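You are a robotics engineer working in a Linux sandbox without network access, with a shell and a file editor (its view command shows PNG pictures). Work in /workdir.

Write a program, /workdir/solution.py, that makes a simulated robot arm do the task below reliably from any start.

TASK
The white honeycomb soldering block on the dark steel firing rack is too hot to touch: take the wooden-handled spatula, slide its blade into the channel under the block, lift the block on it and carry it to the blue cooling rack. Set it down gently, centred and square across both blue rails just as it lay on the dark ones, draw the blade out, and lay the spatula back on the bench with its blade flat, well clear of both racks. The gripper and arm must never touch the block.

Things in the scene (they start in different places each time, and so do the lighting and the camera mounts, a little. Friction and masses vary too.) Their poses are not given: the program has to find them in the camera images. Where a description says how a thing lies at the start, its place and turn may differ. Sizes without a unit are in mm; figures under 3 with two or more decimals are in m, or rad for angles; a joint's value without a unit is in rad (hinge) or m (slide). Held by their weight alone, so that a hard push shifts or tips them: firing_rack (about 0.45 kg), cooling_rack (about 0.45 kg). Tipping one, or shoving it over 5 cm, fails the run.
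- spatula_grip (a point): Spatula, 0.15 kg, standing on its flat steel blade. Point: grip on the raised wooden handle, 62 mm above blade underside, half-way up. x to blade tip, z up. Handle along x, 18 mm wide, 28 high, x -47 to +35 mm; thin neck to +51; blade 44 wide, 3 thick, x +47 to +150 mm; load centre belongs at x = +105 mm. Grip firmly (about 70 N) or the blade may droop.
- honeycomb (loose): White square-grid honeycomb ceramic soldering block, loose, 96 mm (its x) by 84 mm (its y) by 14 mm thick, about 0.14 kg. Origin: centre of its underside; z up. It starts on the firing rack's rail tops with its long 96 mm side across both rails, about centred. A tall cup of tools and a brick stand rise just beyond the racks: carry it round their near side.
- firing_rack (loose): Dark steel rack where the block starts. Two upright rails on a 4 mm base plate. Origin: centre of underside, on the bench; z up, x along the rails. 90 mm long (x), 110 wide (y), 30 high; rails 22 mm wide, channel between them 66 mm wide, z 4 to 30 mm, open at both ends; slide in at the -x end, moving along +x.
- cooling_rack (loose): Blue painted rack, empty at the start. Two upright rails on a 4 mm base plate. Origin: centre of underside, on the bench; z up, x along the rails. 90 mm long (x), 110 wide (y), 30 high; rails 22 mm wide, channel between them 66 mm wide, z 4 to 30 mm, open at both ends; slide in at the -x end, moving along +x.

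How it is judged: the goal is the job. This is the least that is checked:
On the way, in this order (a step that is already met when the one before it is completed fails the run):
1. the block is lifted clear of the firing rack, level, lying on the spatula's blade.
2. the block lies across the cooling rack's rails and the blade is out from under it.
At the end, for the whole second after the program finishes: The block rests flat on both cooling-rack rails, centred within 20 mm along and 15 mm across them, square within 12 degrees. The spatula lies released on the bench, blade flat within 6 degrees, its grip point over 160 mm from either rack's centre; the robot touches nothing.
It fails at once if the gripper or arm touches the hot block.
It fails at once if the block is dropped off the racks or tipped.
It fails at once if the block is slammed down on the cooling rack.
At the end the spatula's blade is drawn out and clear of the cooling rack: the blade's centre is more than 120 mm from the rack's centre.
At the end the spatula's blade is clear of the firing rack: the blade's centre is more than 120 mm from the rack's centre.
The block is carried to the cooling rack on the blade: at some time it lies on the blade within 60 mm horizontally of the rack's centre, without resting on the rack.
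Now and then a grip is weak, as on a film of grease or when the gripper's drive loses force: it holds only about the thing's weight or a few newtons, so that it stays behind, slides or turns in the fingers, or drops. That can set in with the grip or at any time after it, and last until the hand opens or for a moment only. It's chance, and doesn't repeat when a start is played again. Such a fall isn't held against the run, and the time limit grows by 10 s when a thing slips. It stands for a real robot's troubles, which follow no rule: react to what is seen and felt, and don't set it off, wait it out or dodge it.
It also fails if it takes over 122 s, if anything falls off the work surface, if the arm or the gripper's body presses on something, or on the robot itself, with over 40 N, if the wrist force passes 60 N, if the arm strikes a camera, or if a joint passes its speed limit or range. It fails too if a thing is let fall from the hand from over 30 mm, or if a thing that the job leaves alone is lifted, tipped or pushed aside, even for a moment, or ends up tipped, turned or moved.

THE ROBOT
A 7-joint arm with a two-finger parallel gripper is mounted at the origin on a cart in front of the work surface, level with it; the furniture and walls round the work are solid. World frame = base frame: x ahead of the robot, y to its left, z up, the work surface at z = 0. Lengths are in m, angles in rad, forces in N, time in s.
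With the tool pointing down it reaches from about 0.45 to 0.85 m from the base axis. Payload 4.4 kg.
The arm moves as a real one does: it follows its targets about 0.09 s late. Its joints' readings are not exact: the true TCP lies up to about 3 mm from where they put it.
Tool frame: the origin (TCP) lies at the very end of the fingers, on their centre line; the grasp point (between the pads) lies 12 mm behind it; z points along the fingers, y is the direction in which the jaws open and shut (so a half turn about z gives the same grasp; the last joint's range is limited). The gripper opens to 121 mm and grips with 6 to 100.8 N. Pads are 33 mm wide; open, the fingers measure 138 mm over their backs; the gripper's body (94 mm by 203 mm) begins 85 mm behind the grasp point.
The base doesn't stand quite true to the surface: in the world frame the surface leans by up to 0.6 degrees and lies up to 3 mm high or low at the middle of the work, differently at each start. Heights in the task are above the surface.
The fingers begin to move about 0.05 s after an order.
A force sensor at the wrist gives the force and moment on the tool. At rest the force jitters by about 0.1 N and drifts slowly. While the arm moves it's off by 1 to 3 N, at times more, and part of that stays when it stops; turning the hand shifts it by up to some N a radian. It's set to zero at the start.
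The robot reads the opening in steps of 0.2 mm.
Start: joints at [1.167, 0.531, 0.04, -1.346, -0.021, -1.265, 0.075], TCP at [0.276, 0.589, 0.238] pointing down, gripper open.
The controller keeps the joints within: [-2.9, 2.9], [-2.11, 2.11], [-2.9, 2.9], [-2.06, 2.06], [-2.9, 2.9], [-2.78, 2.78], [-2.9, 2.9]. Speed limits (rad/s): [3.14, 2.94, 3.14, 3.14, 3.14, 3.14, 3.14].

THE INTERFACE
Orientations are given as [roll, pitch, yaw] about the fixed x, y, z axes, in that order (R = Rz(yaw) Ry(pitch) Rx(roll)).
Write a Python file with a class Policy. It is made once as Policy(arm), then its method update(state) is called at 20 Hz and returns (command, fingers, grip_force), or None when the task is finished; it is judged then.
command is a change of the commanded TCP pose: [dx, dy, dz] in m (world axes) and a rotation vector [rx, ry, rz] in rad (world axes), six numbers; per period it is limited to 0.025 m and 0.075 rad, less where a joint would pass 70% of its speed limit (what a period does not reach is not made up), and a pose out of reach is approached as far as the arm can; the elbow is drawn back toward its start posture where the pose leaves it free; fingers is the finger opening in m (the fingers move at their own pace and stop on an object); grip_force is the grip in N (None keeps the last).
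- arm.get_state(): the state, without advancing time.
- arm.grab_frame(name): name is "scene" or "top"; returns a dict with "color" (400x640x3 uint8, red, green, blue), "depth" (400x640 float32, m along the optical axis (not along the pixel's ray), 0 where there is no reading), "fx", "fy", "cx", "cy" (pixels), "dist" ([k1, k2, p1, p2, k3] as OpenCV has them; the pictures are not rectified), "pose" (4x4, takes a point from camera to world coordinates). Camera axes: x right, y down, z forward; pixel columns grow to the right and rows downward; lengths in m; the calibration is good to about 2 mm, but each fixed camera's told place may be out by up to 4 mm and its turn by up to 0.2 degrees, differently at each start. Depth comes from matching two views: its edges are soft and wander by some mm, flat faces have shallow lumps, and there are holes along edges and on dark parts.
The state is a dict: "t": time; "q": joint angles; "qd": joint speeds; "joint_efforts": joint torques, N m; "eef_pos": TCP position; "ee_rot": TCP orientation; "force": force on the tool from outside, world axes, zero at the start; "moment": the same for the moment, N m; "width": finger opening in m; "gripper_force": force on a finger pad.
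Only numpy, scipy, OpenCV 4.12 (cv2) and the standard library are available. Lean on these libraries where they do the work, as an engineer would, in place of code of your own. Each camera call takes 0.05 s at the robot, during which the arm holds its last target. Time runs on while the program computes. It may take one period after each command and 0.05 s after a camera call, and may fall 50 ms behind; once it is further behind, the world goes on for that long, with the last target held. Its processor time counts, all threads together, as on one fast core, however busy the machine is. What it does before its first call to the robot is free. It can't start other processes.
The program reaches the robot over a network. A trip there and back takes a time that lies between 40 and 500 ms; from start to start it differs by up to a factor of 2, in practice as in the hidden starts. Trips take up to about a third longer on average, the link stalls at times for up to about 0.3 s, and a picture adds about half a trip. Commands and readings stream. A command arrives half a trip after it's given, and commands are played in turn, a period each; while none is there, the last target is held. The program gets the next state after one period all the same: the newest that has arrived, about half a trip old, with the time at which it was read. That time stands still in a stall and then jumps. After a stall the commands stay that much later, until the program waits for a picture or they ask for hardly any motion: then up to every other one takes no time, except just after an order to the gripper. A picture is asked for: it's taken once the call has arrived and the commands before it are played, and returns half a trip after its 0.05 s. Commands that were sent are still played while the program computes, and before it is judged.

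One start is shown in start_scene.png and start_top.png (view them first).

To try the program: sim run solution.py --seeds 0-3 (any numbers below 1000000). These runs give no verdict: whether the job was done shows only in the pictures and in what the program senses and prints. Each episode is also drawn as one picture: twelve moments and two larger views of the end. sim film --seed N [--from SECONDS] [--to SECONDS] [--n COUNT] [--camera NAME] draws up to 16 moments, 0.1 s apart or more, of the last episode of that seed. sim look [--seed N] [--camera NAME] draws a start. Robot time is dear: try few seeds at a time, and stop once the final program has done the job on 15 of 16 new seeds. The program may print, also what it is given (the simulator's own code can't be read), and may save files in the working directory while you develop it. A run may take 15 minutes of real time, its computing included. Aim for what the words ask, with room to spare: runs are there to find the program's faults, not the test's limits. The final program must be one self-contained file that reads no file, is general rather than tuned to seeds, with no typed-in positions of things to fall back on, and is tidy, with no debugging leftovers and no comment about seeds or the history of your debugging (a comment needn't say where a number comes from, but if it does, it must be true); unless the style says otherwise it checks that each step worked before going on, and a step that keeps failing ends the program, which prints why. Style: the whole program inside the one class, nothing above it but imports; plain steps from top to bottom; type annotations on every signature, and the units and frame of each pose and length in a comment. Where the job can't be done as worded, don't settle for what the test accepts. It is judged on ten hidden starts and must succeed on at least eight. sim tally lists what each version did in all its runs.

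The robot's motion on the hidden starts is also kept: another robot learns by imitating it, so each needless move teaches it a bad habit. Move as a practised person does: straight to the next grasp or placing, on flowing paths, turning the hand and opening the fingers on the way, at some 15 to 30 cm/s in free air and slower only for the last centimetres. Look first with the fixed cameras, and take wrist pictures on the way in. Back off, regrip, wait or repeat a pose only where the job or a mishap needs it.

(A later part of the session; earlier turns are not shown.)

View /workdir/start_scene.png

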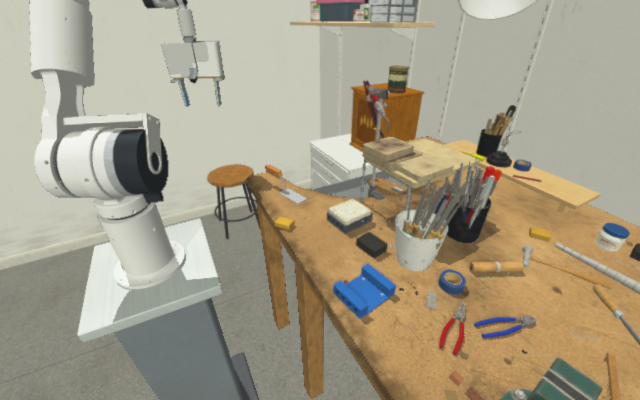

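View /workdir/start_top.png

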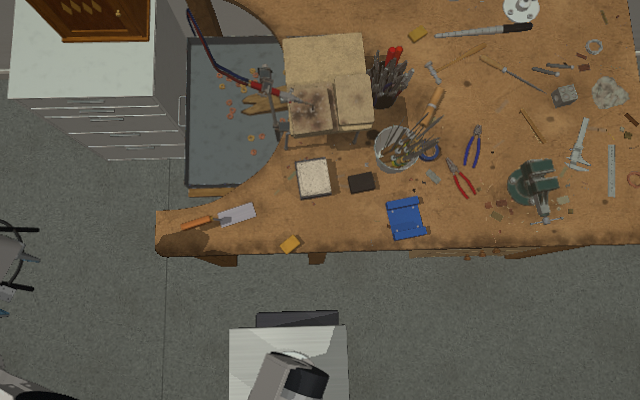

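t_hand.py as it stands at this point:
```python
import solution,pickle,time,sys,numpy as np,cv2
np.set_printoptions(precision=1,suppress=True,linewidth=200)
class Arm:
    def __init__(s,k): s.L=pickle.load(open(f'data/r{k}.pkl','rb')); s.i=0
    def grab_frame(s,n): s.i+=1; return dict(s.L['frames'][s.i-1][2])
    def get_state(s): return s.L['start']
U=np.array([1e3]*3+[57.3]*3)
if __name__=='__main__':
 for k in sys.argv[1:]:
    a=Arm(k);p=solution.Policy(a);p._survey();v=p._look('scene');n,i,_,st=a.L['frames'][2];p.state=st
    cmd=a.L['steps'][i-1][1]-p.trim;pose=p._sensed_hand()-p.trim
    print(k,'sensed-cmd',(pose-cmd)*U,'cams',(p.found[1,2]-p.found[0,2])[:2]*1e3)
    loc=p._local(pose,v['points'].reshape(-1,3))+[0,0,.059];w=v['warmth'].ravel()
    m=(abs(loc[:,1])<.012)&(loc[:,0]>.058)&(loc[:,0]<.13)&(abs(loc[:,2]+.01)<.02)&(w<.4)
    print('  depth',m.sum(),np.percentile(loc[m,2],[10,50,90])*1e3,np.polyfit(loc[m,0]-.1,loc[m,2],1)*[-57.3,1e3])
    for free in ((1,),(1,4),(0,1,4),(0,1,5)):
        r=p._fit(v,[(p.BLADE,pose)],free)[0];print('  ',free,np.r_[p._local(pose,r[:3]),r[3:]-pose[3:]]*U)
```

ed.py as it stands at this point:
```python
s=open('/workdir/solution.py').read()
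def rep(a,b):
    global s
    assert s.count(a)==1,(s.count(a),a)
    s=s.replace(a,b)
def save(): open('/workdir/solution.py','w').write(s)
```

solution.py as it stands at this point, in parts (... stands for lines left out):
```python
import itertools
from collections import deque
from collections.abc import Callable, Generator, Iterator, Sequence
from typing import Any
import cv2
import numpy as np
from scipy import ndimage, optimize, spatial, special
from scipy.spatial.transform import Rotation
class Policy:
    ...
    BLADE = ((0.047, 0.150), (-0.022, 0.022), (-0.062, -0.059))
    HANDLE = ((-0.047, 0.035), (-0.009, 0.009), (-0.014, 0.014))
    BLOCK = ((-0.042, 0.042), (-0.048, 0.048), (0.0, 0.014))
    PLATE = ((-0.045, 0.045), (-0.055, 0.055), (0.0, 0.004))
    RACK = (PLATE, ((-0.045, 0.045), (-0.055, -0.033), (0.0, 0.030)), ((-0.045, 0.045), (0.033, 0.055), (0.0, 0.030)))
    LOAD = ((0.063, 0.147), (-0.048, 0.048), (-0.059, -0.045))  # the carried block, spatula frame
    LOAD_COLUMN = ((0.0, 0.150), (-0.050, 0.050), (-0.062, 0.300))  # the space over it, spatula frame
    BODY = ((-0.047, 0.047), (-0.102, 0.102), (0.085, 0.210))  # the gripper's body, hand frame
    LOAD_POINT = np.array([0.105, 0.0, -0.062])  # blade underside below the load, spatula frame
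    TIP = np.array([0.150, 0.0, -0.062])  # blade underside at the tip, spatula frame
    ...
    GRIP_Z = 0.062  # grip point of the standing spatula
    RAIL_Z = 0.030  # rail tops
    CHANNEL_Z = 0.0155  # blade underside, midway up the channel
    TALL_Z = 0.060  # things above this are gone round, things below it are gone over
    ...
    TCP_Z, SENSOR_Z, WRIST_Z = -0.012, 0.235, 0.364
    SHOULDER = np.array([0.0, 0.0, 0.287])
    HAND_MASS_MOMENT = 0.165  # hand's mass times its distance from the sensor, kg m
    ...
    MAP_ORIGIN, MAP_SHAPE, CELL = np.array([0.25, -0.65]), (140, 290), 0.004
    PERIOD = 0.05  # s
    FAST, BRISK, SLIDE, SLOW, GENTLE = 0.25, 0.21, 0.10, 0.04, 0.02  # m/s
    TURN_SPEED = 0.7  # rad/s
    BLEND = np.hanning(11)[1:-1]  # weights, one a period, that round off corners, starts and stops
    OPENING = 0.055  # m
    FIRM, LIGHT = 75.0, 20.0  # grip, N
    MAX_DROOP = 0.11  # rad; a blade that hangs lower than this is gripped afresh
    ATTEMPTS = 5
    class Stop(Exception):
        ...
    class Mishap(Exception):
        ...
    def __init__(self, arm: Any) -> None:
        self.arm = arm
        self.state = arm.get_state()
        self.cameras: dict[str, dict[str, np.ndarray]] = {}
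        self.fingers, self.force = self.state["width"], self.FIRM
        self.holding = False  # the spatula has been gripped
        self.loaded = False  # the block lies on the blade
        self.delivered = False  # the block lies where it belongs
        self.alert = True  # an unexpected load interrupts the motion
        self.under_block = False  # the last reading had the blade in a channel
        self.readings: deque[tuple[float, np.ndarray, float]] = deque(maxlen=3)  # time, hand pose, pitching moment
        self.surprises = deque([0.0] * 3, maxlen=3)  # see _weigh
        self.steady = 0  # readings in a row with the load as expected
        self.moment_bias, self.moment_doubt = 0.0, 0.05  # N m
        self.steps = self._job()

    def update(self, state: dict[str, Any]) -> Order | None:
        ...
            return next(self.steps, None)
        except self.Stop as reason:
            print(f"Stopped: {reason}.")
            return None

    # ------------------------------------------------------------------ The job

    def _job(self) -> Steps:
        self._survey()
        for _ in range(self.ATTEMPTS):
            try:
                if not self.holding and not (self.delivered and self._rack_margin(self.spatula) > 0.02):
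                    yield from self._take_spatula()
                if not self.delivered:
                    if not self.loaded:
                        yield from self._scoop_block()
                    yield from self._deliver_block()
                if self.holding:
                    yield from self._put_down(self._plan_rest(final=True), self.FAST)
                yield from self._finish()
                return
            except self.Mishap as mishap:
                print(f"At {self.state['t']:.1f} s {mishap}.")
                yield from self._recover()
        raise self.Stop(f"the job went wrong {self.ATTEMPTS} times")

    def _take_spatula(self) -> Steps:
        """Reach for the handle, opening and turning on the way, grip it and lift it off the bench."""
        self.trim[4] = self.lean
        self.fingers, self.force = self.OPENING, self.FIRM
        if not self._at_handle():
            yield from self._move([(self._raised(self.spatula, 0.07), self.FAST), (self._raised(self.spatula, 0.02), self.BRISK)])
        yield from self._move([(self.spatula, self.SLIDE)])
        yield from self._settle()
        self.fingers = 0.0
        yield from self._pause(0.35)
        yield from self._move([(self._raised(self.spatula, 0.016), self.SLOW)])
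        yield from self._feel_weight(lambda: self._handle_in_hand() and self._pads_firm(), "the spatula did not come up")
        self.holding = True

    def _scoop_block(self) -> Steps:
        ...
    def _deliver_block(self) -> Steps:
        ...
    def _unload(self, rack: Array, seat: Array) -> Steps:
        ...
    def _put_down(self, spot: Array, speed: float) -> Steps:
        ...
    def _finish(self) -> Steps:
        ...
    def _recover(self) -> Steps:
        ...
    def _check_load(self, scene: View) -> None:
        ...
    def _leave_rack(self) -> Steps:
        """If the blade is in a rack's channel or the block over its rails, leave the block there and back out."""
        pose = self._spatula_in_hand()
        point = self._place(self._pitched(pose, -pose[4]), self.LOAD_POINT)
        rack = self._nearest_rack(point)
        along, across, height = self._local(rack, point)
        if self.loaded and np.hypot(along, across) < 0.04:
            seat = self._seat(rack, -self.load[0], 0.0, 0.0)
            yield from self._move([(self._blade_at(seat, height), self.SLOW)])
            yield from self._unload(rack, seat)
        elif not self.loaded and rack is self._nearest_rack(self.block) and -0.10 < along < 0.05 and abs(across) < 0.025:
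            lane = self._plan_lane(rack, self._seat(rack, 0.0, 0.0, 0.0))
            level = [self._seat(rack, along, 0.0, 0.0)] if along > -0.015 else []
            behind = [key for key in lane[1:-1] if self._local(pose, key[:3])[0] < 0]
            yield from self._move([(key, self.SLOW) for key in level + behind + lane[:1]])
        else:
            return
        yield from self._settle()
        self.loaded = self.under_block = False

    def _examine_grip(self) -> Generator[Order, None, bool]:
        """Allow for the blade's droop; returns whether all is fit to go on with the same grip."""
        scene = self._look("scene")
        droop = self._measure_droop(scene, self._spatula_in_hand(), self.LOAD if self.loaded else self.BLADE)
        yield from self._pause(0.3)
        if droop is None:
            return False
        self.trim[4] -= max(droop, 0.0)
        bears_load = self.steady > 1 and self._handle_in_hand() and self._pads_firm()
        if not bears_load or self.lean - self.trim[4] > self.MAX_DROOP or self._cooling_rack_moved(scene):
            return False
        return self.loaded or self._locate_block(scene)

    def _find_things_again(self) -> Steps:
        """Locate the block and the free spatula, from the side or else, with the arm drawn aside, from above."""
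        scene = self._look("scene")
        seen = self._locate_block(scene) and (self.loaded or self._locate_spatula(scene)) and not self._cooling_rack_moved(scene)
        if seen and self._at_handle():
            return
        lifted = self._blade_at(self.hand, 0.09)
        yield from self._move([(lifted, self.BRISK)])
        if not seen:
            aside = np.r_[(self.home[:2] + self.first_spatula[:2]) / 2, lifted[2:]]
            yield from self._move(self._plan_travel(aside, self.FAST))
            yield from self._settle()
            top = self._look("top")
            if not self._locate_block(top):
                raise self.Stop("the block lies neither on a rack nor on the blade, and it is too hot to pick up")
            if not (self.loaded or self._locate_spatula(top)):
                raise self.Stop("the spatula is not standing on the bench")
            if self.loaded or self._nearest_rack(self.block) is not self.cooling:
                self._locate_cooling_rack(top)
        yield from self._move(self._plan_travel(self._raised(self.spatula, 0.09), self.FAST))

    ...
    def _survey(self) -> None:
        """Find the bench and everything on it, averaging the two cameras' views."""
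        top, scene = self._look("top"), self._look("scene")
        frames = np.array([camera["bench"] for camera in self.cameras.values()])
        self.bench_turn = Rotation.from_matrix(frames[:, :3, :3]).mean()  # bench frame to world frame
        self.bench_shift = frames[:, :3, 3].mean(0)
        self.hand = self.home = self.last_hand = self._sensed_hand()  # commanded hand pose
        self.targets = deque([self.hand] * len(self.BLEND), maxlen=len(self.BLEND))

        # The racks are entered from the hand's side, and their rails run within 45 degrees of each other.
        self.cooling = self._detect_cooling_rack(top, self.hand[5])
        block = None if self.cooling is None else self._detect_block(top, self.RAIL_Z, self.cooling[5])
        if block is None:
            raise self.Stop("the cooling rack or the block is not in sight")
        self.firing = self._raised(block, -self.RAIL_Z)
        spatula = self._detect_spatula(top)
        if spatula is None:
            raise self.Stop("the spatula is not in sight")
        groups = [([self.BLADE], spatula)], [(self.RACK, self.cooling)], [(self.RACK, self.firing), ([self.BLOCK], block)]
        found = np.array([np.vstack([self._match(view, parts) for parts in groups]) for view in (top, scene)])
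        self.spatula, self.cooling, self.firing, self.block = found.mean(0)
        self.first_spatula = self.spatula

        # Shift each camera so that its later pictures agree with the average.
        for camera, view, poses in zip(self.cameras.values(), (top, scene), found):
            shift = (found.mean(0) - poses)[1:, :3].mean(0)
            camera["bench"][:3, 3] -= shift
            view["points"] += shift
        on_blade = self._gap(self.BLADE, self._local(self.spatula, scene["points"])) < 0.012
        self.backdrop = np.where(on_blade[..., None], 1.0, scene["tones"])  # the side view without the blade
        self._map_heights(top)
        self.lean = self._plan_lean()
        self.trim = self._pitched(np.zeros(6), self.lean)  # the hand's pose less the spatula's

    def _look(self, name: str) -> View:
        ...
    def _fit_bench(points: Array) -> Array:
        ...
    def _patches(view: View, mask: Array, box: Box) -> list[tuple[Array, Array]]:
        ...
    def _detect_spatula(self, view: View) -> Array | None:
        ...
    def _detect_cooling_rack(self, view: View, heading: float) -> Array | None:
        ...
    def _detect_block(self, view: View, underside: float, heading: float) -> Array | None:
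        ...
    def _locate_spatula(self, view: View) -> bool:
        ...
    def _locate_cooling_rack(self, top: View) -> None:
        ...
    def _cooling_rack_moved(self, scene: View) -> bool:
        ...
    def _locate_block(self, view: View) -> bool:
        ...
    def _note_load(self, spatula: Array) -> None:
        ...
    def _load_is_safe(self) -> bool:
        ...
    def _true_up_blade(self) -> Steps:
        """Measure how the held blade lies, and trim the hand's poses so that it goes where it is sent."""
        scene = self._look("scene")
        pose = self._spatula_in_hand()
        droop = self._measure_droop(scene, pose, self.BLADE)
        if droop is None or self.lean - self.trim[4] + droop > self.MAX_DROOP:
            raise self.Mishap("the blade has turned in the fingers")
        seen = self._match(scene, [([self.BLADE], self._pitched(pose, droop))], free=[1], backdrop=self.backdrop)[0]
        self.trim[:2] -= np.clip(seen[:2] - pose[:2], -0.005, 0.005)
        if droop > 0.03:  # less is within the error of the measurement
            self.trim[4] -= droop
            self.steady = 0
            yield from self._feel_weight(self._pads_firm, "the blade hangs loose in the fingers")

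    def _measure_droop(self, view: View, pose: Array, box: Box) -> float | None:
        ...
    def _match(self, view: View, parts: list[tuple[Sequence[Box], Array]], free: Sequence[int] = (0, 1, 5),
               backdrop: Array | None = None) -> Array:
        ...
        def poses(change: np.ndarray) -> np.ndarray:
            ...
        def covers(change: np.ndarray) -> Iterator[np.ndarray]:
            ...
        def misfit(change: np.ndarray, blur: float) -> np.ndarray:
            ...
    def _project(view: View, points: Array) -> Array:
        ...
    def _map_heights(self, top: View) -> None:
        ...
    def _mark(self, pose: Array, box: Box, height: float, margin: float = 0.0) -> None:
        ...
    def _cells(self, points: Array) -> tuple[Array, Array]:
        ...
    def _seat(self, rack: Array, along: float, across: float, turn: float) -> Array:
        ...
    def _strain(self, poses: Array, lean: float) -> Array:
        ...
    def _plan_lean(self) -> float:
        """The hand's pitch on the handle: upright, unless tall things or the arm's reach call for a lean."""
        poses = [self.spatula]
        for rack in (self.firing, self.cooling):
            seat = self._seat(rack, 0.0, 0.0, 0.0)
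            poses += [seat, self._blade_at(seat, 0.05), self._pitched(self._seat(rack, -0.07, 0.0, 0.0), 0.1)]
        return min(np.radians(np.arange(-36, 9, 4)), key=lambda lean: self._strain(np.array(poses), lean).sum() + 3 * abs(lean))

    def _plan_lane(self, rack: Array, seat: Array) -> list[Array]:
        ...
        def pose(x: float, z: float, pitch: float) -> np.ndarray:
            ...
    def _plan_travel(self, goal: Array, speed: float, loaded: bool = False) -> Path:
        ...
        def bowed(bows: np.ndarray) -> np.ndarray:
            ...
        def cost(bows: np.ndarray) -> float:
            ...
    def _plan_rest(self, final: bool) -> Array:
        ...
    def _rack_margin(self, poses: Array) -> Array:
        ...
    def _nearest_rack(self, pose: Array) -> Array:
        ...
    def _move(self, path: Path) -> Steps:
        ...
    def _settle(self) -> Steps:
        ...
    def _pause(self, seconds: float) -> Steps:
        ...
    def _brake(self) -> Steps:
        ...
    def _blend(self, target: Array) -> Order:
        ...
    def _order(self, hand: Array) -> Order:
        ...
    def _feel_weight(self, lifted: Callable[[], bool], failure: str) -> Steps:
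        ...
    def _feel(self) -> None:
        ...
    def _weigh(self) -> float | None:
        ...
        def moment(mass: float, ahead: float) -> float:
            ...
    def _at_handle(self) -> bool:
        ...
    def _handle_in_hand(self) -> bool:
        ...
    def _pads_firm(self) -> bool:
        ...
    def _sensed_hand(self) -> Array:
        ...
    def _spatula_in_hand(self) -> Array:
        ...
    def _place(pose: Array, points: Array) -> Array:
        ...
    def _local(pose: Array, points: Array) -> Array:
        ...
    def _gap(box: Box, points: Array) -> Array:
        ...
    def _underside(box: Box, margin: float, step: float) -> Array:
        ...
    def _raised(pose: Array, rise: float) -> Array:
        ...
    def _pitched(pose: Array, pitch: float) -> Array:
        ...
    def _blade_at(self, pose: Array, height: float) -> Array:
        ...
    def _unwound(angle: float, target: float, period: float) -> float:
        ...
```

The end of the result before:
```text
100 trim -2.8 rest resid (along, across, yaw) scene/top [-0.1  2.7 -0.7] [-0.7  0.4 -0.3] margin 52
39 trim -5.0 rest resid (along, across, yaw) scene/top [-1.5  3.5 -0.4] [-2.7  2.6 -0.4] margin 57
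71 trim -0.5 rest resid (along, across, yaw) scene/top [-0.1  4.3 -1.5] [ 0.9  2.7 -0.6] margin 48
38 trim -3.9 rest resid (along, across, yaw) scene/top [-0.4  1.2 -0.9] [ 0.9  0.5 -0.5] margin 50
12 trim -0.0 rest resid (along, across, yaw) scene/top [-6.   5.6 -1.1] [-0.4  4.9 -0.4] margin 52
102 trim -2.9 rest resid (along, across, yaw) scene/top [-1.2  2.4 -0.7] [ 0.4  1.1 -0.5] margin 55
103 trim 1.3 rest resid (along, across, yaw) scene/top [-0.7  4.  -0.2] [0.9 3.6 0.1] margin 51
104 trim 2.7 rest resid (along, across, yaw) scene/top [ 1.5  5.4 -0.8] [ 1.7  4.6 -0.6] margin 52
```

```bash
cd /workdir; cat > t_l.py <<'E'
from t_hand import *
ims=[]
for k in sys.argv[1:]:
    a=Arm(k);p=solution.Policy(a);p._survey();n,i,_,st=a.L['frames'][2];v=p._look('scene')
    pose=a.L['steps'][i-1][1]-a.L['steps'][i-1][4];d=p._measure_droop(v,pose,p.BLADE);r=[]
    for dd in (d,0):
      for off in(-.005,0,.005):
        q=p._pitched(pose,dd);q[:3]=p._place(q,np.array([0,off,0]));s=p._match(v,[([p.BLADE],q)],free=[1],backdrop=p.backdrop)[0];r.append(p._local(pose,s[:3])[1]*1e3)
    V=a.L['vars'];a.i=len(a.L['frames'])-1;t=p._look('top');s=p._match(t,[([p.BLADE],V['spatula'])])[0]
    e=p._local(V['spatula'],p._place(s,p.LOAD_POINT))[1]*1e3-V['trim'][0]*1e3
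    print(k,'droop',round(d*57.3,1),np.array(r[:3]),np.array(r[3:]),'offset seen at rest',round(e,1))
E
python3 t_l.py 100 39 71 38 12 102 3 4 9 11 1 25 64 10
```

```text
100 droop -0.2 [2.8 2.8 2.8] [3. 3. 3.] offset seen at rest 2.6
39 droop 2.9 [6. 6. 6.] [3.3 3.3 3.3] offset seen at rest 6.9
71 droop -1.0 [0.5 0.5 0.5] [2.2 2.2 2.2] offset seen at rest 2.1
38 droop -0.5 [3.9 3.9 3.9] [4.4 4.4 4.4] offset seen at rest 3.5
12 droop -1.1 [0. 0. 0.] [1. 1. 1.] offset seen at rest 4.3
102 droop 0.3 [2.9 2.9 2.9] [2.5 2.5 2.5] offset seen at rest 3.1
3 droop -1.6 [0.9 0.9 0.9] [2.8 2.8 2.8] offset seen at rest 17.8
4 droop -0.0 [-1.5 -1.5 -1.5] [-1.5 -1.5 -1.5] offset seen at rest -2.8
9 droop -0.1 [1.8 1.8 1.8] [2. 2. 2.] offset seen at rest -7.7
11 droop -0.2 [-1.4 -1.4 -1.4] [-1.2 -1.2 -1.2] offset seen at rest 2.9
1 droop -1.0 [1.1 1.1 1.1] [2.4 2.4 2.4] offset seen at rest 0.9
25 droop 0.3 [0.2 0.2 0.2] [-0.2 -0.2 -0.2] offset seen at rest -0.9
64 droop -2.2 [0.3 0.4 0.4] [3.4 3.4 3.4] offset seen at rest 3.8
10 droop -1.1 [0.8 0.8 0.8] [2.3 2.3 2.3] offset seen at rest 3.3
```

```bash
cd /workdir; python3 - <<'E'
from ed import *
rep('''        seen = self._match(scene, [([self.BLADE], self._pitched(pose, droop))], free=[1], backdrop=self.backdrop)[0]
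        self.trim[:2] -= np.clip(seen[:2] - pose[:2], -0.005, 0.005)
        if droop > 0.03:  # less is within the error of the measurement
''','''        droop = droop if droop > 0.03 else 0.0  # less is within the error of the measurement
        seen = self._match(scene, [([self.BLADE], self._pitched(pose, droop))], free=[1], backdrop=self.backdrop)[0]
        self.trim[:2] -= np.clip(seen[:2] - pose[:2], -0.007, 0.007)
        if droop:
''')
save()
E
sed -n 296,860p solution.py
```

```text
        found = np.array([np.vstack([self._match(view, parts) for parts in groups]) for view in (top, scene)])
        self.spatula, self.cooling, self.firing, self.block = found.mean(0)
        self.first_spatula = self.spatula

        # Shift each camera so that its later pictures agree with the average.
        for camera, view, poses in zip(self.cameras.values(), (top, scene), found):
            shift = (found.mean(0) - poses)[1:, :3].mean(0)
            camera["bench"][:3, 3] -= shift
            view["points"] += shift
        on_blade = self._gap(self.BLADE, self._local(self.spatula, scene["points"])) < 0.012
        self.backdrop = np.where(on_blade[..., None], 1.0, scene["tones"])  # the side view without the blade
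        self._map_heights(top)
        self.lean = self._plan_lean()
        self.trim = self._pitched(np.zeros(6), self.lean)  # the hand's pose less the spatula's

    def _look(self, name: str) -> View:
        """Take a picture and add "points" (NaN without depth), "warmth" and "tones".

        Warmth is red against blue, which shadows don't change: 1 on the bench's wood, near 0 on
        steel and ceramic, negative on blue paint. Tones are warmth and whiteness, the latter
        from 1 on wood and all that is darker to 2 on the block.
        """
        view = self.arm.grab_frame(name)
        view["matrix"] = np.array([[view["fx"], 0, view["cx"]], [0, view["fy"], view["cy"]], [0, 0, 1]])
        view["dist"] = np.asarray(view["dist"])
        depth = cv2.medianBlur(view["depth"], 3)
        depth[depth == 0] = np.nan
        if name not in self.cameras:
            pixels = np.mgrid[:depth.shape[1], :depth.shape[0]].T.reshape(-1, 1, 2).astype(np.float32)
            rays = cv2.undistortPoints(pixels, view["matrix"], view["dist"]).reshape(*depth.shape, 2)
            rays = np.dstack([rays, np.ones_like(depth)])
            world = (rays * depth[..., None])[::3, ::3].reshape(-1, 3) @ view["pose"][:3, :3].T + view["pose"][:3, 3]
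            self.cameras[name] = {"rays": rays, "bench": self._fit_bench(world)}
        camera = self.cameras[name]
        view["pose"] = np.linalg.inv(camera["bench"]) @ view["pose"]
        view["points"] = (camera["rays"] * depth[..., None]) @ view["pose"][:3, :3].T + view["pose"][:3, 3]
        red, _, blue = cv2.split(view["color"].astype(np.float32))
        warmth = (red - blue) / (red + blue + 8)
        on_bench = (np.abs(view["points"][..., 2]) < 0.003) & (view["points"][..., 0] > 0.3)
        view["warmth"] = warmth / np.median(warmth[on_bench])
        palest = np.minimum(red, blue)
        view["tones"] = np.dstack([view["warmth"], np.clip(palest / np.median(palest[on_bench]), 1.2, 2.2) - 0.2])
        return view

    @staticmethod
    def _fit_bench(points: Array) -> Array:
        """The 4x4 transform from bench frame to world frame, from world points on and about the bench."""
        points = points[np.all(np.abs(points - [0.55, 0, 0]) < [0.3, 0.6, 0.02], axis=1)]
        terms = np.c_[points[:, :2], np.ones(len(points))]
        keep = np.ones(len(points), bool)
        for tolerance in (0.008, 0.005, 0.004, 0.004):
            plane = np.linalg.lstsq(terms[keep], points[keep, 2], rcond=None)[0]
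            keep = np.abs(terms @ plane - points[:, 2]) < tolerance
        frame = np.eye(4)
        frame[:3, :3] = Rotation.from_rotvec([plane[1], -plane[0], 0]).as_matrix()
        frame[2, 3] = plane[2]
        return frame

    @staticmethod
    def _patches(view: View, mask: Array, box: Box) -> list[tuple[Array, Array]]:
        """Patches of the mask about as large as the box, best first: (pose, x along the long side; points)."""
        mask = cv2.morphologyEx(mask.astype(np.uint8), cv2.MORPH_OPEN, np.ones((3, 3), np.uint8))
        labels, _ = ndimage.label(mask)
        found = []
        for label, window in enumerate(ndimage.find_objects(labels), 1):
            points = view["points"][window][labels[window] == label]
            centre, sides, degrees = cv2.minAreaRect(points[:, :2].astype(np.float32))
            misfit = np.abs(np.sort(sides) - np.sort(np.ptp(box[:2], axis=1))).max()
            if misfit < 0.025:
                yaw = np.radians(degrees) + (np.pi / 2 if sides[1] > sides[0] else 0)
                found.append((misfit, np.r_[centre, 0, 0, 0, yaw], points))
        return [patch[1:] for patch in sorted(found, key=lambda patch: patch[0])]

    def _detect_spatula(self, view: View) -> Array | None:
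        """Rough pose of the spatula: a grey patch on the bench with raised wood behind one end."""
        height = view["points"][..., 2]
        wood = view["points"][(np.abs(height - 0.07) < 0.02) & (view["warmth"] > 0.8)]
        steel = (np.abs(view["warmth"] - 0.1) < 0.4) & (np.abs(height) < 0.012)
        for rack in (self.firing, self.cooling):
            steel[steel] = self._gap(self.PLATE[:2], self._local(rack, view["points"][steel])[:, :2]) > 0.004
        for blade, _ in self._patches(view, steel, self.BLADE):
            for yaw in (blade[5], blade[5] + np.pi):
                pose = np.r_[blade[:5], self._unwound(yaw, self.hand[5], 2 * np.pi)]
                pose[:3] = self._place(pose, np.array([-np.mean(self.BLADE[0]), 0, self.GRIP_Z]))
                if np.sum(self._gap(self.HANDLE, self._local(pose, wood)) < 0.008) > 25:
                    return pose
        return None

    def _detect_cooling_rack(self, view: View, heading: float) -> Array | None:
        """Rough pose of the blue rack, its x the way along the rails that is nearer the heading."""
        low = np.abs(view["points"][..., 2] - 0.015) < 0.025
        paint = np.sort(view["warmth"][low])[500]  # the rack covers over twice as many pixels
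        blue = ndimage.binary_closing(low & (view["warmth"] < paint / 2), np.ones((7, 7))) & low
        for pose, points in self._patches(view, blue, self.PLATE):
            rails = self._local(pose, points[points[:, 2] > 0.018])
            if len(rails) > 200:
                across = rails[:, 0].std() > rails[:, 1].std()
                return np.r_[pose[:5], self._unwound(pose[5] + across * np.pi / 2, heading, np.pi)]
        return None

    def _detect_block(self, view: View, underside: float, heading: float) -> Array | None:
        """Rough pose of the block, if it lies level at that height, its x the side nearest the heading."""
        rise = view["points"][..., 2] - underside - self.BLOCK[2][1]
        for pose, _ in self._patches(view, (np.abs(view["warmth"] - 0.3) < 0.45) & (np.abs(rise - 0.001) < 0.009), self.BLOCK):
            return np.r_[pose[:2], underside, 0, 0, self._unwound(pose[5], heading, np.pi / 2)]
        return None

    def _locate_spatula(self, view: View) -> bool:
        """Update the pose of the spatula standing on the bench; returns whether it was seen."""
        spatula = self._detect_spatula(view)
        if spatula is not None:
            self.spatula = self._match(view, [([self.BLADE], spatula)])[0]
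        return spatula is not None

    def _locate_cooling_rack(self, top: View) -> None:
        """Update the pose of the empty cooling rack."""
        cooling = self._detect_cooling_rack(top, self.cooling[5])
        if cooling is None:
            raise self.Stop("the cooling rack is no longer in sight")
        self.cooling = self._match(top, [(self.RACK, cooling)])[0]
        self._mark(self.cooling, self.PLATE, self.RAIL_Z)

    def _cooling_rack_moved(self, scene: View) -> bool:
        """Whether the side view shows blue paint where it showed wood at the start."""
        low = np.abs(scene["points"][..., 2] - 0.015) < 0.02
        return np.sum(low & (scene["warmth"] < -0.25) & (self.backdrop[..., 0] > 0.7)) > 20

    def _locate_block(self, view: View) -> bool:
        """Update the block's pose and its rack's; returns whether it lies on a rack or on the standing spatula."""
        block = self._detect_block(view, self.RAIL_Z, self.block[5])
        if block is not None:
            rack = self._nearest_rack(block)
            block[5] = self._unwound(block[5], rack[5], np.pi / 2)
            rack[:], self.block = self._match(view, [(self.RACK, rack), ([self.BLOCK], block)])
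            along, across, _ = np.abs(self._local(rack, self.block[:3]))
            square = abs(self.block[5] - rack[5]) < 0.14
            self.loaded, self.delivered = False, rack is self.cooling and along < 0.013 and across < 0.010 and square
            self._mark(rack, self.PLATE, self.RAIL_Z + self.BLOCK[2][1])
            return along < 0.04 and across < 0.025
        block = self._detect_block(view, 0.003, self.spatula[5])
        if block is None or self.holding:
            return False
        self.block = self._match(view, [([self.BLOCK], block)])[0]
        self._note_load(self.spatula)
        self.loaded, self.delivered = self._load_is_safe(), False
        return self.loaded

    def _note_load(self, spatula: Array) -> None:
        """Note the block's offset from the load point (along, across, turn; spatula frame)."""
        self.load = np.r_[(self._local(spatula, self.block[:3]) - self.LOAD_POINT)[:2], self.block[5] - spatula[5]]

    def _load_is_safe(self) -> bool:
        """Whether the block's centre is well over the blade."""
        return abs(self.load[0]) < 0.033 and abs(self.load[1]) < 0.016

    def _true_up_blade(self) -> Steps:
        """Measure how the held blade lies, and trim the hand's poses so that it goes where it is sent."""
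        scene = self._look("scene")
        pose = self._spatula_in_hand()
        droop = self._measure_droop(scene, pose, self.BLADE)
        if droop is None or self.lean - self.trim[4] + droop > self.MAX_DROOP:
            raise self.Mishap("the blade has turned in the fingers")
        droop = droop if droop > 0.03 else 0.0  # less is within the error of the measurement
        seen = self._match(scene, [([self.BLADE], self._pitched(pose, droop))], free=[1], backdrop=self.backdrop)[0]
        self.trim[:2] -= np.clip(seen[:2] - pose[:2], -0.007, 0.007)
        if droop:
            self.trim[4] -= droop
            self.steady = 0
            yield from self._feel_weight(self._pads_firm, "the blade hangs loose in the fingers")

    def _measure_droop(self, view: View, pose: Array, box: Box) -> float | None:
        """The pitch about the grip point by which the box's top face lies below where the pose puts it."""
        (near, far), (_, half_width), (_, face) = box
        points = view["points"][(np.abs(view["warmth"] - 0.15) < 0.45) & (view["points"][..., 2] > -0.01)]
        x, y, z = self._local(pose, points).T
        radius = np.hypot(x, z)
        on_face = (np.abs(y) < half_width - 0.008) & (radius > np.hypot(near + 0.01, face)) & (radius < np.hypot(far - 0.01, face))
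        angles = np.arcsin(face / radius[on_face]) - np.arctan2(z, x)[on_face]
        groups = [angles[np.abs(angles - centre) < 0.04] for centre in np.arange(-0.14, 0.8, 0.01)]
        largest = max(groups, key=len)
        return float(np.median(largest)) if len(largest) > 25 else None

    def _match(self, view: View, parts: list[tuple[Sequence[Box], Array]], free: Sequence[int] = (0, 1, 5),
               backdrop: Array | None = None) -> Array:
        """Refine the poses of parts (boxes, rough pose; rearmost first) until their outlines match the picture.

        free lists the pose coordinates that may change, shifts being along the part's own axes.
        The parts are drawn over the backdrop (a picture of tones), or else over plain wood.
        """
        corners = [np.vstack([list(itertools.product(*box)) for box in boxes]) for boxes, _ in parts]
        seen = np.vstack([self._project(view, self._place(pose, points)) for (_, pose), points in zip(parts, corners)])
        low = np.maximum(seen.min(0).astype(int) - 7, 0)
        high = np.minimum(seen.max(0).astype(int) + 8, view["depth"].shape[::-1])
        window = np.s_[low[1]:high[1], low[0]:high[0]]
        image = view["tones"][window]
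        pixels = np.vstack([np.mgrid[window][::-1].reshape(2, -1), np.ones(image[..., 0].size)])

        def poses(change: np.ndarray) -> np.ndarray:
            moves = np.zeros((len(parts), 6))
            moves[:, free] = change.reshape(len(parts), -1)
            moves *= np.repeat([0.001, 0.01], 3)  # the solver's units: 1 mm, 0.01 rad
            return np.array([np.r_[self._place(pose, move[:3]), pose[3:] + move[3:]] for (_, pose), move in zip(parts, moves)])

        def covers(change: np.ndarray) -> Iterator[np.ndarray]:
            for pose, points in zip(poses(change), corners):
                outlines = self._project(view, self._place(pose, points)).reshape(-1, 8, 2)
                outside = np.min([(spatial.ConvexHull(outline).equations @ pixels).max(0) for outline in outlines], axis=0)
                yield special.expit(-outside / 0.4).reshape(image.shape[:2])

        def misfit(change: np.ndarray, blur: float) -> np.ndarray:
            drawn = np.ones(image.shape) if backdrop is None else backdrop[window].astype(float)
            for cover, tone in zip(covers(change), tones):
                drawn += cover[..., None] * (tone - drawn)
            return np.ravel(np.gradient(cv2.GaussianBlur(drawn - image, (0, 0), blur), axis=(0, 1)))

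        change = np.zeros(len(parts) * len(free))
        *rear, front = covers(change)
        tones = [np.median(image[cover > 0.8], axis=0) for cover in [*(cover - front for cover in rear), front]]
        for blur in (2.0, 0.8):  # pixels
            change = optimize.least_squares(misfit, change, args=(blur,), xtol=1e-2, ftol=1e-3, max_nfev=10).x
        return poses(change)

    @staticmethod
    def _project(view: View, points: Array) -> Array:
        """The pixels (column, row) at which the points appear."""
        local = (points - view["pose"][:3, 3]) @ view["pose"][:3, :3]
        return cv2.projectPoints(local, np.zeros(3), np.zeros(3), view["matrix"], view["dist"])[0][:, 0]

    def _map_heights(self, top: View) -> None:
        """Map the heights of all but the spatula (-1 where there is no bench), and list the tall points."""
        points = top["points"][top["points"][..., 2] > -0.015]
        round_handle = ((-0.07, 0.07), (-0.03, 0.03), (-0.058, 0.1))  # spatula frame
        points = points[self._gap(round_handle, self._local(self.spatula, points)) > 0]
        heights = np.full(self.MAP_SHAPE, -1.0)
        np.maximum.at(heights, self._cells(points), points[:, 2])
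        heights[[0, -1]] = heights[:, [0, -1]] = -1
        heights = ndimage.median_filter(heights, 3)
        holes = ndimage.binary_closing(heights > -1, np.ones((11, 11))) & (heights == -1)
        self.heights = np.where(holes, ndimage.maximum_filter(np.where(heights < self.TALL_Z, heights, 0), 11), heights)
        self._mark(self.spatula, self.BLADE, 0.0, margin=0.004)
        self._mark(self.cooling, self.PLATE, self.RAIL_Z)
        tall = self.heights > self.TALL_Z
        rim = tall & (self.heights - ndimage.minimum_filter(self.heights, 3) > 0.01)
< truncated lines 244-296 >
...t, z: float, pitch: float) -> np.ndarray:
            at_tip = np.r_[self._place(rack, np.array([x, tip[1], z])), 0, pitch, seat[5]]
            return np.r_[self._place(at_tip, -self.TIP), at_tip[3:]]

        options = []
        behind_tip = np.linspace(0, np.ptp(self.BLADE[0]), 36)
        for pitch, start in itertools.product(np.radians([0, 3, 6, 9, 12, 15]), (-0.08, -0.06)):
            strain = self._strain(pose(start, self.CHANNEL_Z, pitch)[None], self.trim[4])[0]
            for mouth_z, level_x in itertools.product(self.CHANNEL_Z + np.arange(0, 0.008, 0.0015), (-0.03, -0.005, 0.015, 0.03)):
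                # Tip x, tip z (rack frame) and pitch at the start, where it begins to level, and at the seat.
                keys = np.array([[x, mouth_z - (x - mouth_x) * np.tan(pitch), pitch] for x in (start, level_x)] + [[tip[0], tip[2], 0]])
                x = np.linspace(start, tip[0], 30)[:, None]
                z, angle = np.interp(x, keys[:, 0], keys[:, 1]), np.interp(x, keys[:, 0], keys[:, 2])
                blade_x, blade_z = x - behind_tip * np.cos(angle), z + behind_tip * np.sin(angle)
                below = (blade_z - np.interp(blade_x, xs, floor)).min()
                above = (self.RAIL_Z - np.ptp(self.BLADE[2]) - blade_z)[blade_x > mouth_x - 0.005].min()
                clearance = min(below, above, 0.012)
                options.append((strain + ((0.012 - clearance) / 0.004) ** 2 + 2 * pitch + 10 * start, clearance, keys))
        _, clearance, keys = min(options, key=lambda option: option[0])
        if clearance < 0.001:
            raise self.Stop("the way into the rack's channel is blocked")
        return [pose(*key) for key in keys]

    def _plan_travel(self, goal: Array, speed: float, loaded: bool = False) -> Path:
        """A path from the present target to the goal that bows round tall things and arches over low ones."""
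        share = np.linspace(0, 1, 21)[:, None]
        line = (1 - share) * (self.targets[-1] - self.trim) + share * goal
        pulls = 3 * share * (1 - share) * np.c_[1 - share, share]

        def bowed(bows: np.ndarray) -> np.ndarray:
            """The Bezier curve whose two control points lie so far (x, y, x, y) off the straight line."""
            return line + np.pad(pulls @ bows.reshape(2, 2), ((0, 0), (0, 4)))

        def cost(bows: np.ndarray) -> float:
            poses = bowed(bows)
            strain = self._strain(self._raised(poses, 0.01), self.trim[4])
            lengths = np.linalg.norm(np.diff(poses[:, :2], axis=0), axis=1)
            return lengths @ (1 + (strain[1:] + strain[:-1]) / 2) + bows @ bows

        simplex = np.vstack([np.zeros(4), np.diag([-0.05, 0.04, -0.05, 0.04])])
        search = {"initial_simplex": simplex, "maxfev": 60, "xatol": 0.003}
        poses = bowed(optimize.minimize(cost, simplex[0], method="Nelder-Mead", options=search).x)
        under = np.vstack([self._underside(box, 0.010, 0.006) for box in [self.BLADE, self.LOAD][:1 + loaded]])
        for pose in poses[1:-1]:
            points = self._place(pose, under)
            heights = self.heights[self._cells(points)]
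            pose[2] += max((np.where(heights < self.TALL_Z, heights, 0) + 0.018 - points[:, 2]).max(), 0)
        way = np.r_[0, np.cumsum(np.linalg.norm(np.diff(poses[:, :2], axis=0), axis=1))]
        arch = np.minimum(np.maximum.accumulate(poses[:, 2]), np.maximum.accumulate(poses[::-1, 2])[::-1])
        poses[:, 2] = (arch - 0.3 * np.abs(way[:, None] - way)).max(1)
        return [(poses[0], self.SLIDE)] + [(pose, speed) for pose in poses[1:]] + [(goal, self.SLIDE)]

    def _plan_rest(self, final: bool) -> Array:
        """The nearest pose at which the spatula can stand on free bench; the final one is far from both racks."""
        start = self.targets[-1] - self.trim
        blade_room = ndimage.distance_transform_edt(np.abs(self.heights) < 0.008) * self.CELL
        finger_room = ndimage.distance_transform_edt(self.heights < 0.036) * self.CELL
        spots = start[:2] + np.mgrid[-0.15:0.15:0.01, -0.1:0.75:0.01].reshape(2, -1).T
        box = self.LOAD if self.loaded and not final else self.BLADE
        options = []
        for yaw in (start[5], self.first_spatula[5]):
            standing = np.array([0, 0, self.GRIP_Z, 0, 0, yaw])
            outline = self._place(standing, self._underside(box, 0.0, 0.015))[:, :2]
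            good = blade_room[self._cells(spots[:, None] + outline)].min(1) > (0.018 if final else 0.012)
            good &= finger_room[self._cells(spots)] > 0.05
            options.append(standing + np.pad(spots[good], ((0, 0), (0, 4))))
        poses = np.vstack(options)
        if final:
            poses = poses[self._rack_margin(poses) > 0.05]
        if not len(poses):
            raise self.Stop("there is no free place on the bench for the spatula")
        ahead, aside, _ = self._local(self._blade_at(start, 0.0), poses[:, :3]).T
        way = np.hypot(ahead, aside) + 0.1 * np.abs(poses[:, 5] - start[5])
        if not final:
            way += 2 * (np.maximum(ahead, 0) + np.abs(aside))  # a hanging tip trails safely only straight back
        nearest = np.argsort(way)[:300]
        return poses[nearest[np.argmin(way[nearest] + 0.1 * self._strain(poses[nearest], self.trim[4]))]]

    def _rack_margin(self, poses: Array) -> Array:
        """By how much the standing spatula's grip point and blade are farther from both racks than they must be."""
        grips, yaws = poses[..., None, :2], poses[..., None, 5]
        blades = grips + np.mean(self.BLADE[0]) * np.stack([np.cos(yaws), np.sin(yaws)], -1)
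        racks = np.array([self.firing[:2], self.cooling[:2]])
        return np.minimum(np.linalg.norm(grips - racks, axis=-1) - 0.16, np.linalg.norm(blades - racks, axis=-1) - 0.12).min(-1)

    def _nearest_rack(self, pose: Array) -> Array:
        return min(self.firing, self.cooling, key=lambda rack: np.linalg.norm(rack[:2] - pose[:2]))

    # ------------------------------------------------------------------ Moving

    def _move(self, path: Path) -> Steps:
        """Follow the path; its end blends into whatever comes next."""
        hands = np.array([self.targets[-1]] + [pose + self.trim for pose, _ in path])
        legs = np.diff(hands, axis=0)
        durations = np.maximum(np.linalg.norm(legs[:, :3], axis=1) / [speed for _, speed in path],
                               np.linalg.norm(legs[:, 3:], axis=1) / self.TURN_SPEED)
        times = np.r_[0, np.cumsum(durations + 1e-6)]
        clock = np.linspace(0, times[-1], max(round(times[-1] / self.PERIOD), 1) + 1)[1:]
        for target in np.column_stack([np.interp(clock, times, values) for values in hands.T]):
            yield self._blend(target)

    def _settle(self) -> Steps:
        """Come to rest at the last target."""
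        for _ in self.BLEND[1:]:
            yield self._blend(self.targets[-1])

    def _pause(self, seconds: float) -> Steps:
        for _ in range(round(seconds / self.PERIOD)):
            yield self._order(self.hand)

    def _brake(self) -> Steps:
        """Stop short, more softly with the block on the blade, and stay until the readings are those at rest."""
        step = self.hand - self.last_hand
        for share in np.linspace(1, 0, 9 if self.loaded else 5)[1:-1]:
            yield self._order(self.hand + share * step)
        self.targets.extend([self.hand] * len(self.BLEND))
        deadline = self.state["t"] + 1.0
        while self.state["t"] < deadline and np.linalg.norm(self._sensed_hand()[:3] - self.hand[:3]) > 0.003:
            yield self._order(self.hand)

    def _blend(self, target: Array) -> Order:
        self.targets.append(target)
        return self._order(np.average(self.targets, axis=0, weights=self.BLEND))

    def _order(self, hand: Array) -> Order:
        """Check what the arm feels, then give the order that takes the hand to the pose."""
        self._feel()
        tcp = np.array([0, 0, self.TCP_Z])
        shift = self._place(hand, tcp) - self._place(self.hand, tcp)
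        turn = Rotation.from_euler("xyz", hand[3:]) * Rotation.from_euler("xyz", self.hand[3:]).inv()
        self.last_hand, self.hand = self.hand, hand
        return self.bench_turn.apply([shift, turn.as_rotvec()]).ravel(), self.fingers, self.force

    # ------------------------------------------------------------------ Feeling

    def _feel_weight(self, lifted: Callable[[], bool], failure: str) -> Steps:
        """Stay at the last target until the readings show the thing lifted and its weight on the wrist."""
        deadline = self.state["t"] + 2.0
        while not (lifted() and self.steady >= 2):
            if self.state["t"] > deadline:
                raise self.Mishap(failure)
            yield self._blend(self.targets[-1])

    def _feel(self) -> None:
        """Raise a Mishap if the grip fails or the wrist bears something other than the load it should."""
        if self.readings and self.state["t"] <= self.readings[-1][0]:
            return
        hand = self._sensed_hand()
        left = np.array([-np.sin(hand[5]), np.cos(hand[5]), 0])
        self.readings.append((self.state["t"], hand, self.state["moment"] @ left))
        times = np.diff([reading[0] for reading in self.readings])
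        surprise = self._weigh() if len(times) == 2 and times.max() < 2 * self.PERIOD else None
        self.steady = self.steady + 1 if surprise is not None and surprise < 1 else 0
        self.surprises.append(surprise or 0.0)
        if not self.alert:
            return
        if self.holding and not (self._handle_in_hand() and self._pads_firm()):
            raise self.Mishap("the grip gave way")
        if min(self.surprises) > 1 or min(list(self.surprises)[1:]) > 2 or np.linalg.norm(self.state["force"]) > 25:
            self.surprises.extend([0.0] * 3)
            raise self.Mishap("the load on the wrist changed unexpectedly")

    def _weigh(self) -> float | None:
        """How far the pitching moment of the last reading but one is from that expected; 1 is the tolerance.

        None where a load is being taken up or set down.
        """
        times, hands, moments = (np.array(column) for column in zip(*self.readings))
        hand, pitch = hands[1], hands[1, 4]
        centres = np.array([self._place(pose, np.array([0, 0, 0.14])) for pose in hands])
        acceleration = 2 * np.polyfit(times - times[1], centres, 2)[0]
        forward, up = acceleration[:2] @ [np.cos(hand[5]), np.sin(hand[5])], acceleration[2] + 9.81

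        def moment(mass: float, ahead: float) -> float:
            return mass * ((ahead - self.SENSOR_Z * np.sin(pitch)) * up + (self.SENSOR_Z * np.cos(pitch) + 0.04) * forward)

        # The readings come late, so what the blade should bear is told from the pose they were read at.
        point = self._place(hand - self.trim, self.LOAD_POINT)
        gripped = self.state["width"] < 0.03
        at_rack = gripped and np.linalg.norm(point[:2] - self._nearest_rack(point)[:2]) < 0.035
        under_block = at_rack and point[2] < self.RAIL_Z - 0.003
        if under_block or (self.under_block and at_rack):
            self.loaded = not under_block
        self.under_block = under_block
        spatula, block = moment(0.15, 0.073), moment(0.14, self.LOAD_POINT[0])
        weight = spatula + self.loaded * block
        if point[2] < 0.006 and self.state["width"] < self.OPENING - 0.002:
            self.moment_doubt = 0.25 * abs(weight)  # on the bench, between the fingers
            return None
        if at_rack and 0.021 < point[2] < 0.034:
            self.moment_doubt = 0.25 * abs(block)  # the block is passing between rails and blade
            return None
        expected = self.HAND_MASS_MOMENT * (forward * np.cos(pitch) - up * np.sin(pitch)) + gripped * weight
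        error = moments[1] - expected - self.moment_bias
        surprise = abs(error) / (0.05 + self.moment_doubt + 0.03 * np.linalg.norm(acceleration))
        if surprise < 1 or not gripped:
            self.moment_bias += 0.15 * error
            self.moment_doubt *= 0.85
        return surprise

    def _at_handle(self) -> bool:
        """Whether the hand has been sent to where its fingers are round the standing spatula's handle."""
        return np.linalg.norm(self.targets[-1][:3] - self.spatula[:3]) < 0.025

    def _handle_in_hand(self) -> bool:
        return abs(self.state["width"] - np.ptp(self.HANDLE[1])) < 0.004

    def _pads_firm(self) -> bool:
        return self.state["gripper_force"] > 0.6 * self.FIRM

    def _sensed_hand(self) -> Array:
        """The hand's pose as the joints tell it; the hand's frame is the tool's, turned half round about y."""
        turn = self.bench_turn.inv() * Rotation.from_euler("xyz", self.state["ee_rot"]) * Rotation.from_euler("y", np.pi)
        tcp = self.bench_turn.inv().apply(self.state["eef_pos"] - self.bench_shift)
        return np.r_[tcp - turn.apply([0, 0, self.TCP_Z]), turn.as_euler("xyz")]

    def _spatula_in_hand(self) -> Array:
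        """The pose that the held spatula should have, with the arm at rest."""
        return self.hand - self.trim

    # ------------------------------------------------------------------ Geometry

    @staticmethod
    def _place(pose: Array, points: Array) -> Array:
        """Points of the pose's frame, in the bench frame."""
        return points @ Rotation.from_euler("xyz", pose[3:]).as_matrix().T + pose[:3]

    @staticmethod
    def _local(pose: Array, points: Array) -> Array:
        """Points of the bench frame, in the pose's frame."""
        return (points - pose[:3]) @ Rotation.from_euler("xyz", pose[3:]).as_matrix()

    @staticmethod
    def _gap(box: Box, points: Array) -> Array:
        """The distances from the box to points of its frame."""
        low, high = np.transpose(box)
        return np.linalg.norm(points - np.clip(points, low, high), axis=-1)

    @staticmethod
    def _underside(box: Box, margin: float, step: float) -> Array:
        """A grid of points over the box's underside and a margin round it, in the box's frame."""
        x, y = (np.linspace(low - margin, high + margin, int((high - low + 2 * margin) / step) + 2) for low, high in box[:2])
        return np.stack(np.meshgrid(x, y, box[2][0]), -1).reshape(-1, 3)

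    @staticmethod
    def _raised(pose: Array, rise: float) -> Array:
        return pose + [0, 0, rise, 0, 0, 0]

    @staticmethod
    def _pitched(pose: Array, pitch: float) -> Array:
        return pose + [0, 0, 0, 0, pitch, 0]

    def _blade_at(self, pose: Array, height: float) -> Array:
        """The level spatula pose with its blade's underside at that height."""
        return np.r_[pose[:2], height + self.GRIP_Z, 0, 0, pose[5]]

    @staticmethod
    def _unwound(angle: float, target: float, period: float) -> float:
        """The angle, less as many periods as bring it nearest the target."""
        return angle - period * round((angle - target) / period)
```

```bash
cd /workdir; python3 - <<'E'
from ed import *
import ed
rep('''    def _detect_cooling_rack(self, view: View, heading''','''    def _detect_cooling_rack(self, top: View, heading''')
rep('''        low = np.abs(view["points"][..., 2] - 0.015) < 0.025
        paint = np.sort(view["warmth"][low])[500]  # the rack covers over twice as many pixels
        blue = ndimage.binary_closing(low & (view["warmth"] < paint / 2), np.ones((7, 7))) & low
        for pose, points in self._patches(view, blue, self.PLATE):''','''        low = np.abs(top["points"][..., 2] - 0.015) < 0.025
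        paint = np.sort(top["warmth"][low])[500]  # the rack covers over twice as many pixels
        blue = ndimage.binary_closing(low & (top["warmth"] < paint / 2), np.ones((7, 7))) & low
        for pose, points in self._patches(top, blue, self.PLATE):''')
rep('''            yield from self._move([(self._raised(self.spatula, 0.07), self.FAST), (self._raised(self.spatula, 0.02), self.BRISK)])
''','''            above, near = self._raised(self.spatula, 0.07), self._raised(self.spatula, 0.02)
            yield from self._move([(above, self.FAST), (near, self.BRISK)])
''')
rep('''        yield from self._feel_weight(lambda: self._handle_in_hand() and self._pads_firm(), "the spatula did not come up")''','''        yield from self._feel_weight(self._grip_is_firm, "the spatula did not come up")''')
rep("self.steady > 1 and self._handle_in_hand() and self._pads_firm()","self.steady >= 2 and self._grip_is_firm()")
rep("self._feel_weight(self._pads_firm,","self._feel_weight(self._grip_is_firm,")
rep("if self.holding and not (self._handle_in_hand() and self._pads_firm()):","if self.holding and not self._grip_is_firm():")
rep('''    def _pads_firm(self) -> bool:
        return self.state["gripper_force"] > 0.6 * self.FIRM''','''    def _grip_is_firm(self) -> bool:
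        return self._handle_in_hand() and self.state["gripper_force"] > 0.6 * self.FIRM''')
rep('''        elif not self.loaded and rack is self._nearest_rack(self.block) and -0.10 < along < 0.05 and abs(across) < 0.025:''','''        elif not self.loaded and in_channel and rack is self._nearest_rack(self.block):''')
rep('''        along, across, height = self._local(rack, point)
''','''        along, across, height = self._local(rack, point)  # the load point, rack frame
        in_channel = -0.10 < along < 0.05 and abs(across) < 0.025
''')
rep('''        seen = self._locate_block(scene) and (self.loaded or self._locate_spatula(scene)) and not self._cooling_rack_moved(scene)
''','''        seen = self._locate_block(scene) and (self.loaded or self._locate_spatula(scene))
        seen = seen and not self._cooling_rack_moved(scene)
''')
rep('''        groups = [([self.BLADE], spatula)], [(self.RACK, self.cooling)], [(self.RACK, self.firing), ([self.BLOCK], block)]
''','''        groups = ([([self.BLADE], spatula)],
                  [(self.RACK, self.cooling)],
                  [(self.RACK, self.firing), ([self.BLOCK], block)])
''')
rep('''        for pose, _ in self._patches(view, (np.abs(view["warmth"] - 0.3) < 0.45) & (np.abs(rise - 0.001) < 0.009), self.BLOCK):
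''','''        top_face = (np.abs(view["warmth"] - 0.3) < 0.45) & (np.abs(rise - 0.001) < 0.009)
        for pose, _ in self._patches(view, top_face, self.BLOCK):
''')
rep('''            square = abs(self.block[5] - rack[5]) < 0.14
            self.loaded, self.delivered = False, rack is self.cooling and along < 0.013 and across < 0.010 and square
''','''            centred = along < 0.013 and across < 0.010 and abs(self.block[5] - rack[5]) < 0.14
            self.loaded, self.delivered = False, rack is self.cooling and centred
''')
rep('''        on_face = (np.abs(y) < half_width - 0.008) & (radius > np.hypot(near + 0.01, face)) & (radius < np.hypot(far - 0.01, face))
''','''        inner, outer = np.hypot([near + 0.01, far - 0.01], face)
        on_face = (np.abs(y) < half_width - 0.008) & (inner < radius) & (radius < outer)
''')
rep('''            return np.array([np.r_[self._place(pose, move[:3]), pose[3:] + move[3:]] for (_, pose), move in zip(parts, moves)])
''','''            return np.array([np.r_[self._place(pose, move[:3]), pose[3:] + move[3:]]
                             for (_, pose), move in zip(parts, moves)])
''')
rep('''                outside = np.min([(spatial.ConvexHull(outline).equations @ pixels).max(0) for outline in outlines], axis=0)
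''','''                outside = np.min([(spatial.ConvexHull(box).equations @ pixels).max(0) for box in outlines], axis=0)
''')
rep('''        self.heights = np.where(holes, ndimage.maximum_filter(np.where(heights < self.TALL_Z, heights, 0), 11), heights)
''','''        highest_near = ndimage.maximum_filter(np.where(heights < self.TALL_Z, heights, 0), 11)
        self.heights = np.where(holes, highest_near, heights)
''')
rep('''        return min(np.radians(np.arange(-36, 9, 4)), key=lambda lean: self._strain(np.array(poses), lean).sum() + 3 * abs(lean))
''','''        leans = np.radians(np.arange(-36, 9, 4))
        return min(leans, key=lambda lean: self._strain(np.array(poses), lean).sum() + 3 * abs(lean))
''')
rep('''        for pitch, start in itertools.product(np.radians([0, 3''','''        mouth_zs = self.CHANNEL_Z + np.arange(0, 0.008, 0.0015)
        for pitch, start in itertools.product(np.radians([0, 3''')
rep("itertools.product(self.CHANNEL_Z + np.arange(0, 0.008, 0.0015), (-0.03","itertools.product(mouth_zs, (-0.03")
rep('''                keys = np.array([[x, mouth_z - (x - mouth_x) * np.tan(pitch), pitch] for x in (start, level_x)] + [[tip[0], tip[2], 0]])
''','''                glide = [[x, mouth_z - (x - mouth_x) * np.tan(pitch), pitch] for x in (start, level_x)]
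                keys = np.array(glide + [[tip[0], tip[2], 0]])
''')
rep('''                options.append((strain + ((0.012 - clearance) / 0.004) ** 2 + 2 * pitch + 10 * start, clearance, keys))
''','''                cost = strain + ((0.012 - clearance) / 0.004) ** 2 + 2 * pitch + 10 * start
                options.append((cost, clearance, keys))
''')
rep('''        under = np.vstack([self._underside(box, 0.010, 0.006) for box in [self.BLADE, self.LOAD][:1 + loaded]])
''','''
        # Rise clear of whatever lies below, in a single arch with sloping ends.
        boxes = [self.BLADE, self.LOAD] if loaded else [self.BLADE]
        under = np.vstack([self._underside(box, 0.010, 0.006) for box in boxes])
''')
rep('''        return np.minimum(np.linalg.norm(grips - racks, axis=-1) - 0.16, np.linalg.norm(blades - racks, axis=-1) - 0.12).min(-1)
''','''        grip_gaps, blade_gaps = np.linalg.norm([grips - racks, blades - racks], axis=-1)
        return np.minimum(grip_gaps - 0.16, blade_gaps - 0.12).min(-1)
''')
rep('''            return mass * ((ahead - self.SENSOR_Z * np.sin(pitch)) * up + (self.SENSOR_Z * np.cos(pitch) + 0.04) * forward)
''','''            """The moment at the sensor of a mass (kg) on the spatula, so far ahead of the grip point."""
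            lever, depth = ahead - self.SENSOR_Z * np.sin(pitch), self.SENSOR_Z * np.cos(pitch) + 0.04
            return mass * (lever * up + depth * forward)
''')
rep('''        x, y = (np.linspace(low - margin, high + margin, int((high - low + 2 * margin) / step) + 2) for low, high in box[:2])
''','''        x, y = (np.linspace(low, high, int((high - low) / step) + 2) for low, high in np.add(box[:2], [-margin, margin]))
''')
rep('''        x, y = (np.linspace(low, high, int((high - low) / step) + 2) for low, high in np.add(box[:2], [-margin, margin]))
''','''        ranges = np.add(box[:2], [-margin, margin])
        x, y = (np.linspace(low, high, int((high - low) / step) + 2) for low, high in ranges)
''')
rep("self.moment_bias, self.moment_doubt = 0.0, 0.05  # N m","self.moment_bias, self.moment_doubt = 0.0, 0.05  # the sensor's offset, and extra tolerance for it, N m")
rep('''    def _job(self) -> Steps:
''','''    def _job(self) -> Steps:
        """Do the steps in turn; after a mishap, take up the job from how things then lie."""
''')
rep("self.first_spatula = self.spatula","self.first_spatula = self.spatula  # where it stood at the start")
rep('''        self.hand = self.home = self.last_hand = self._sensed_hand()  # commanded hand pose
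        self.targets = deque([self.hand] * len(self.BLEND), maxlen=len(self.BLEND))
''','''        self.home = self._sensed_hand()  # the hand's pose at the start
        self.hand = self.last_hand = self.home  # the hand's pose as commanded, and a period before
        self.targets = deque([self.home] * len(self.BLEND), maxlen=len(self.BLEND))  # hand poses being blended
''')
rep('''        return poses[nearest[np.argmin(''','''        return poses[nearest[np.argmin(''')
save()
E
awk 'length>121{print FNR": "length": "$0}' solution.py; python3 -m pyflakes solution.py 2>/dev/null; OMP_NUM_THREADS=1 python3 t_plan.py 0 9 10 12 38 39 100 | cut -c1-85; python3 - <<'E'
from t_hand import *
import solution,inspect
for k in (1,3,4,9,10,11,12,25,38,39,64,71,100,102,103):
    a=Arm(k);p=solution.Policy(a);p._survey();n,i,_,st=a.L['frames'][2];v=p._look('scene');pose=a.L['steps'][i-1][1]-a.L['steps'][i-1][4]
    om=np.median;c=[];np.median=lambda x,*a,**k:(c.append(len(x)),om(x,*a,**k))[1];d=p._measure_droop(v,pose,p.BLADE);np.median=om;print(k,c,end='; ')
E
```

```text
188: 123:         print(f"Done: the block is {along:.1f} mm along, {across:.1f} mm across and {turn:.1f} deg off the rack's centre.")
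0 T 12.9 cpu [0.38, 0.03, 0.05, 0.03] lean -12 gap 23 24 reach 0.475 [0, 9] scene det
9 T 12.05 cpu [0.4, 0.03] lean 4 gap 62 23 reach 0.46 [12, 3] scene det [-1.3  2.8 -0
10 T 12.95 cpu [0.39, 0.05, 0.04] lean -24 gap 28 19 reach 0.476 [12, 0] scene det [ 
12 T 13.95 cpu [0.4, 0.04] lean 0 gap 30 61 reach 0.481 [0, 0] scene det [-0.9  2.3  
38 T 12.8 cpu [0.43, 0.03, 0.04] lean -16 gap 31 29 reach 0.476 [6, 3] scene det [ 4.
39 T 12.95 cpu [0.47, 0.03, 0.04] lean 0 gap 35 45 reach 0.469 [0, 0] scene det [ 3.5
100 T 13.75 cpu [0.43, 0.04, 0.05, 0.04] lean -28 gap 14 14 reach 0.438 [0, 15] scene
1 [310]; 3 [280]; 4 [109]; 9 [274]; 10 [316]; 11 [107]; 12 [324]; 25 [94]; 38 [151]; 39 [229]; 64 [290]; 71 [111]; 100 [122]; 102 [104]; 103 [119];
```

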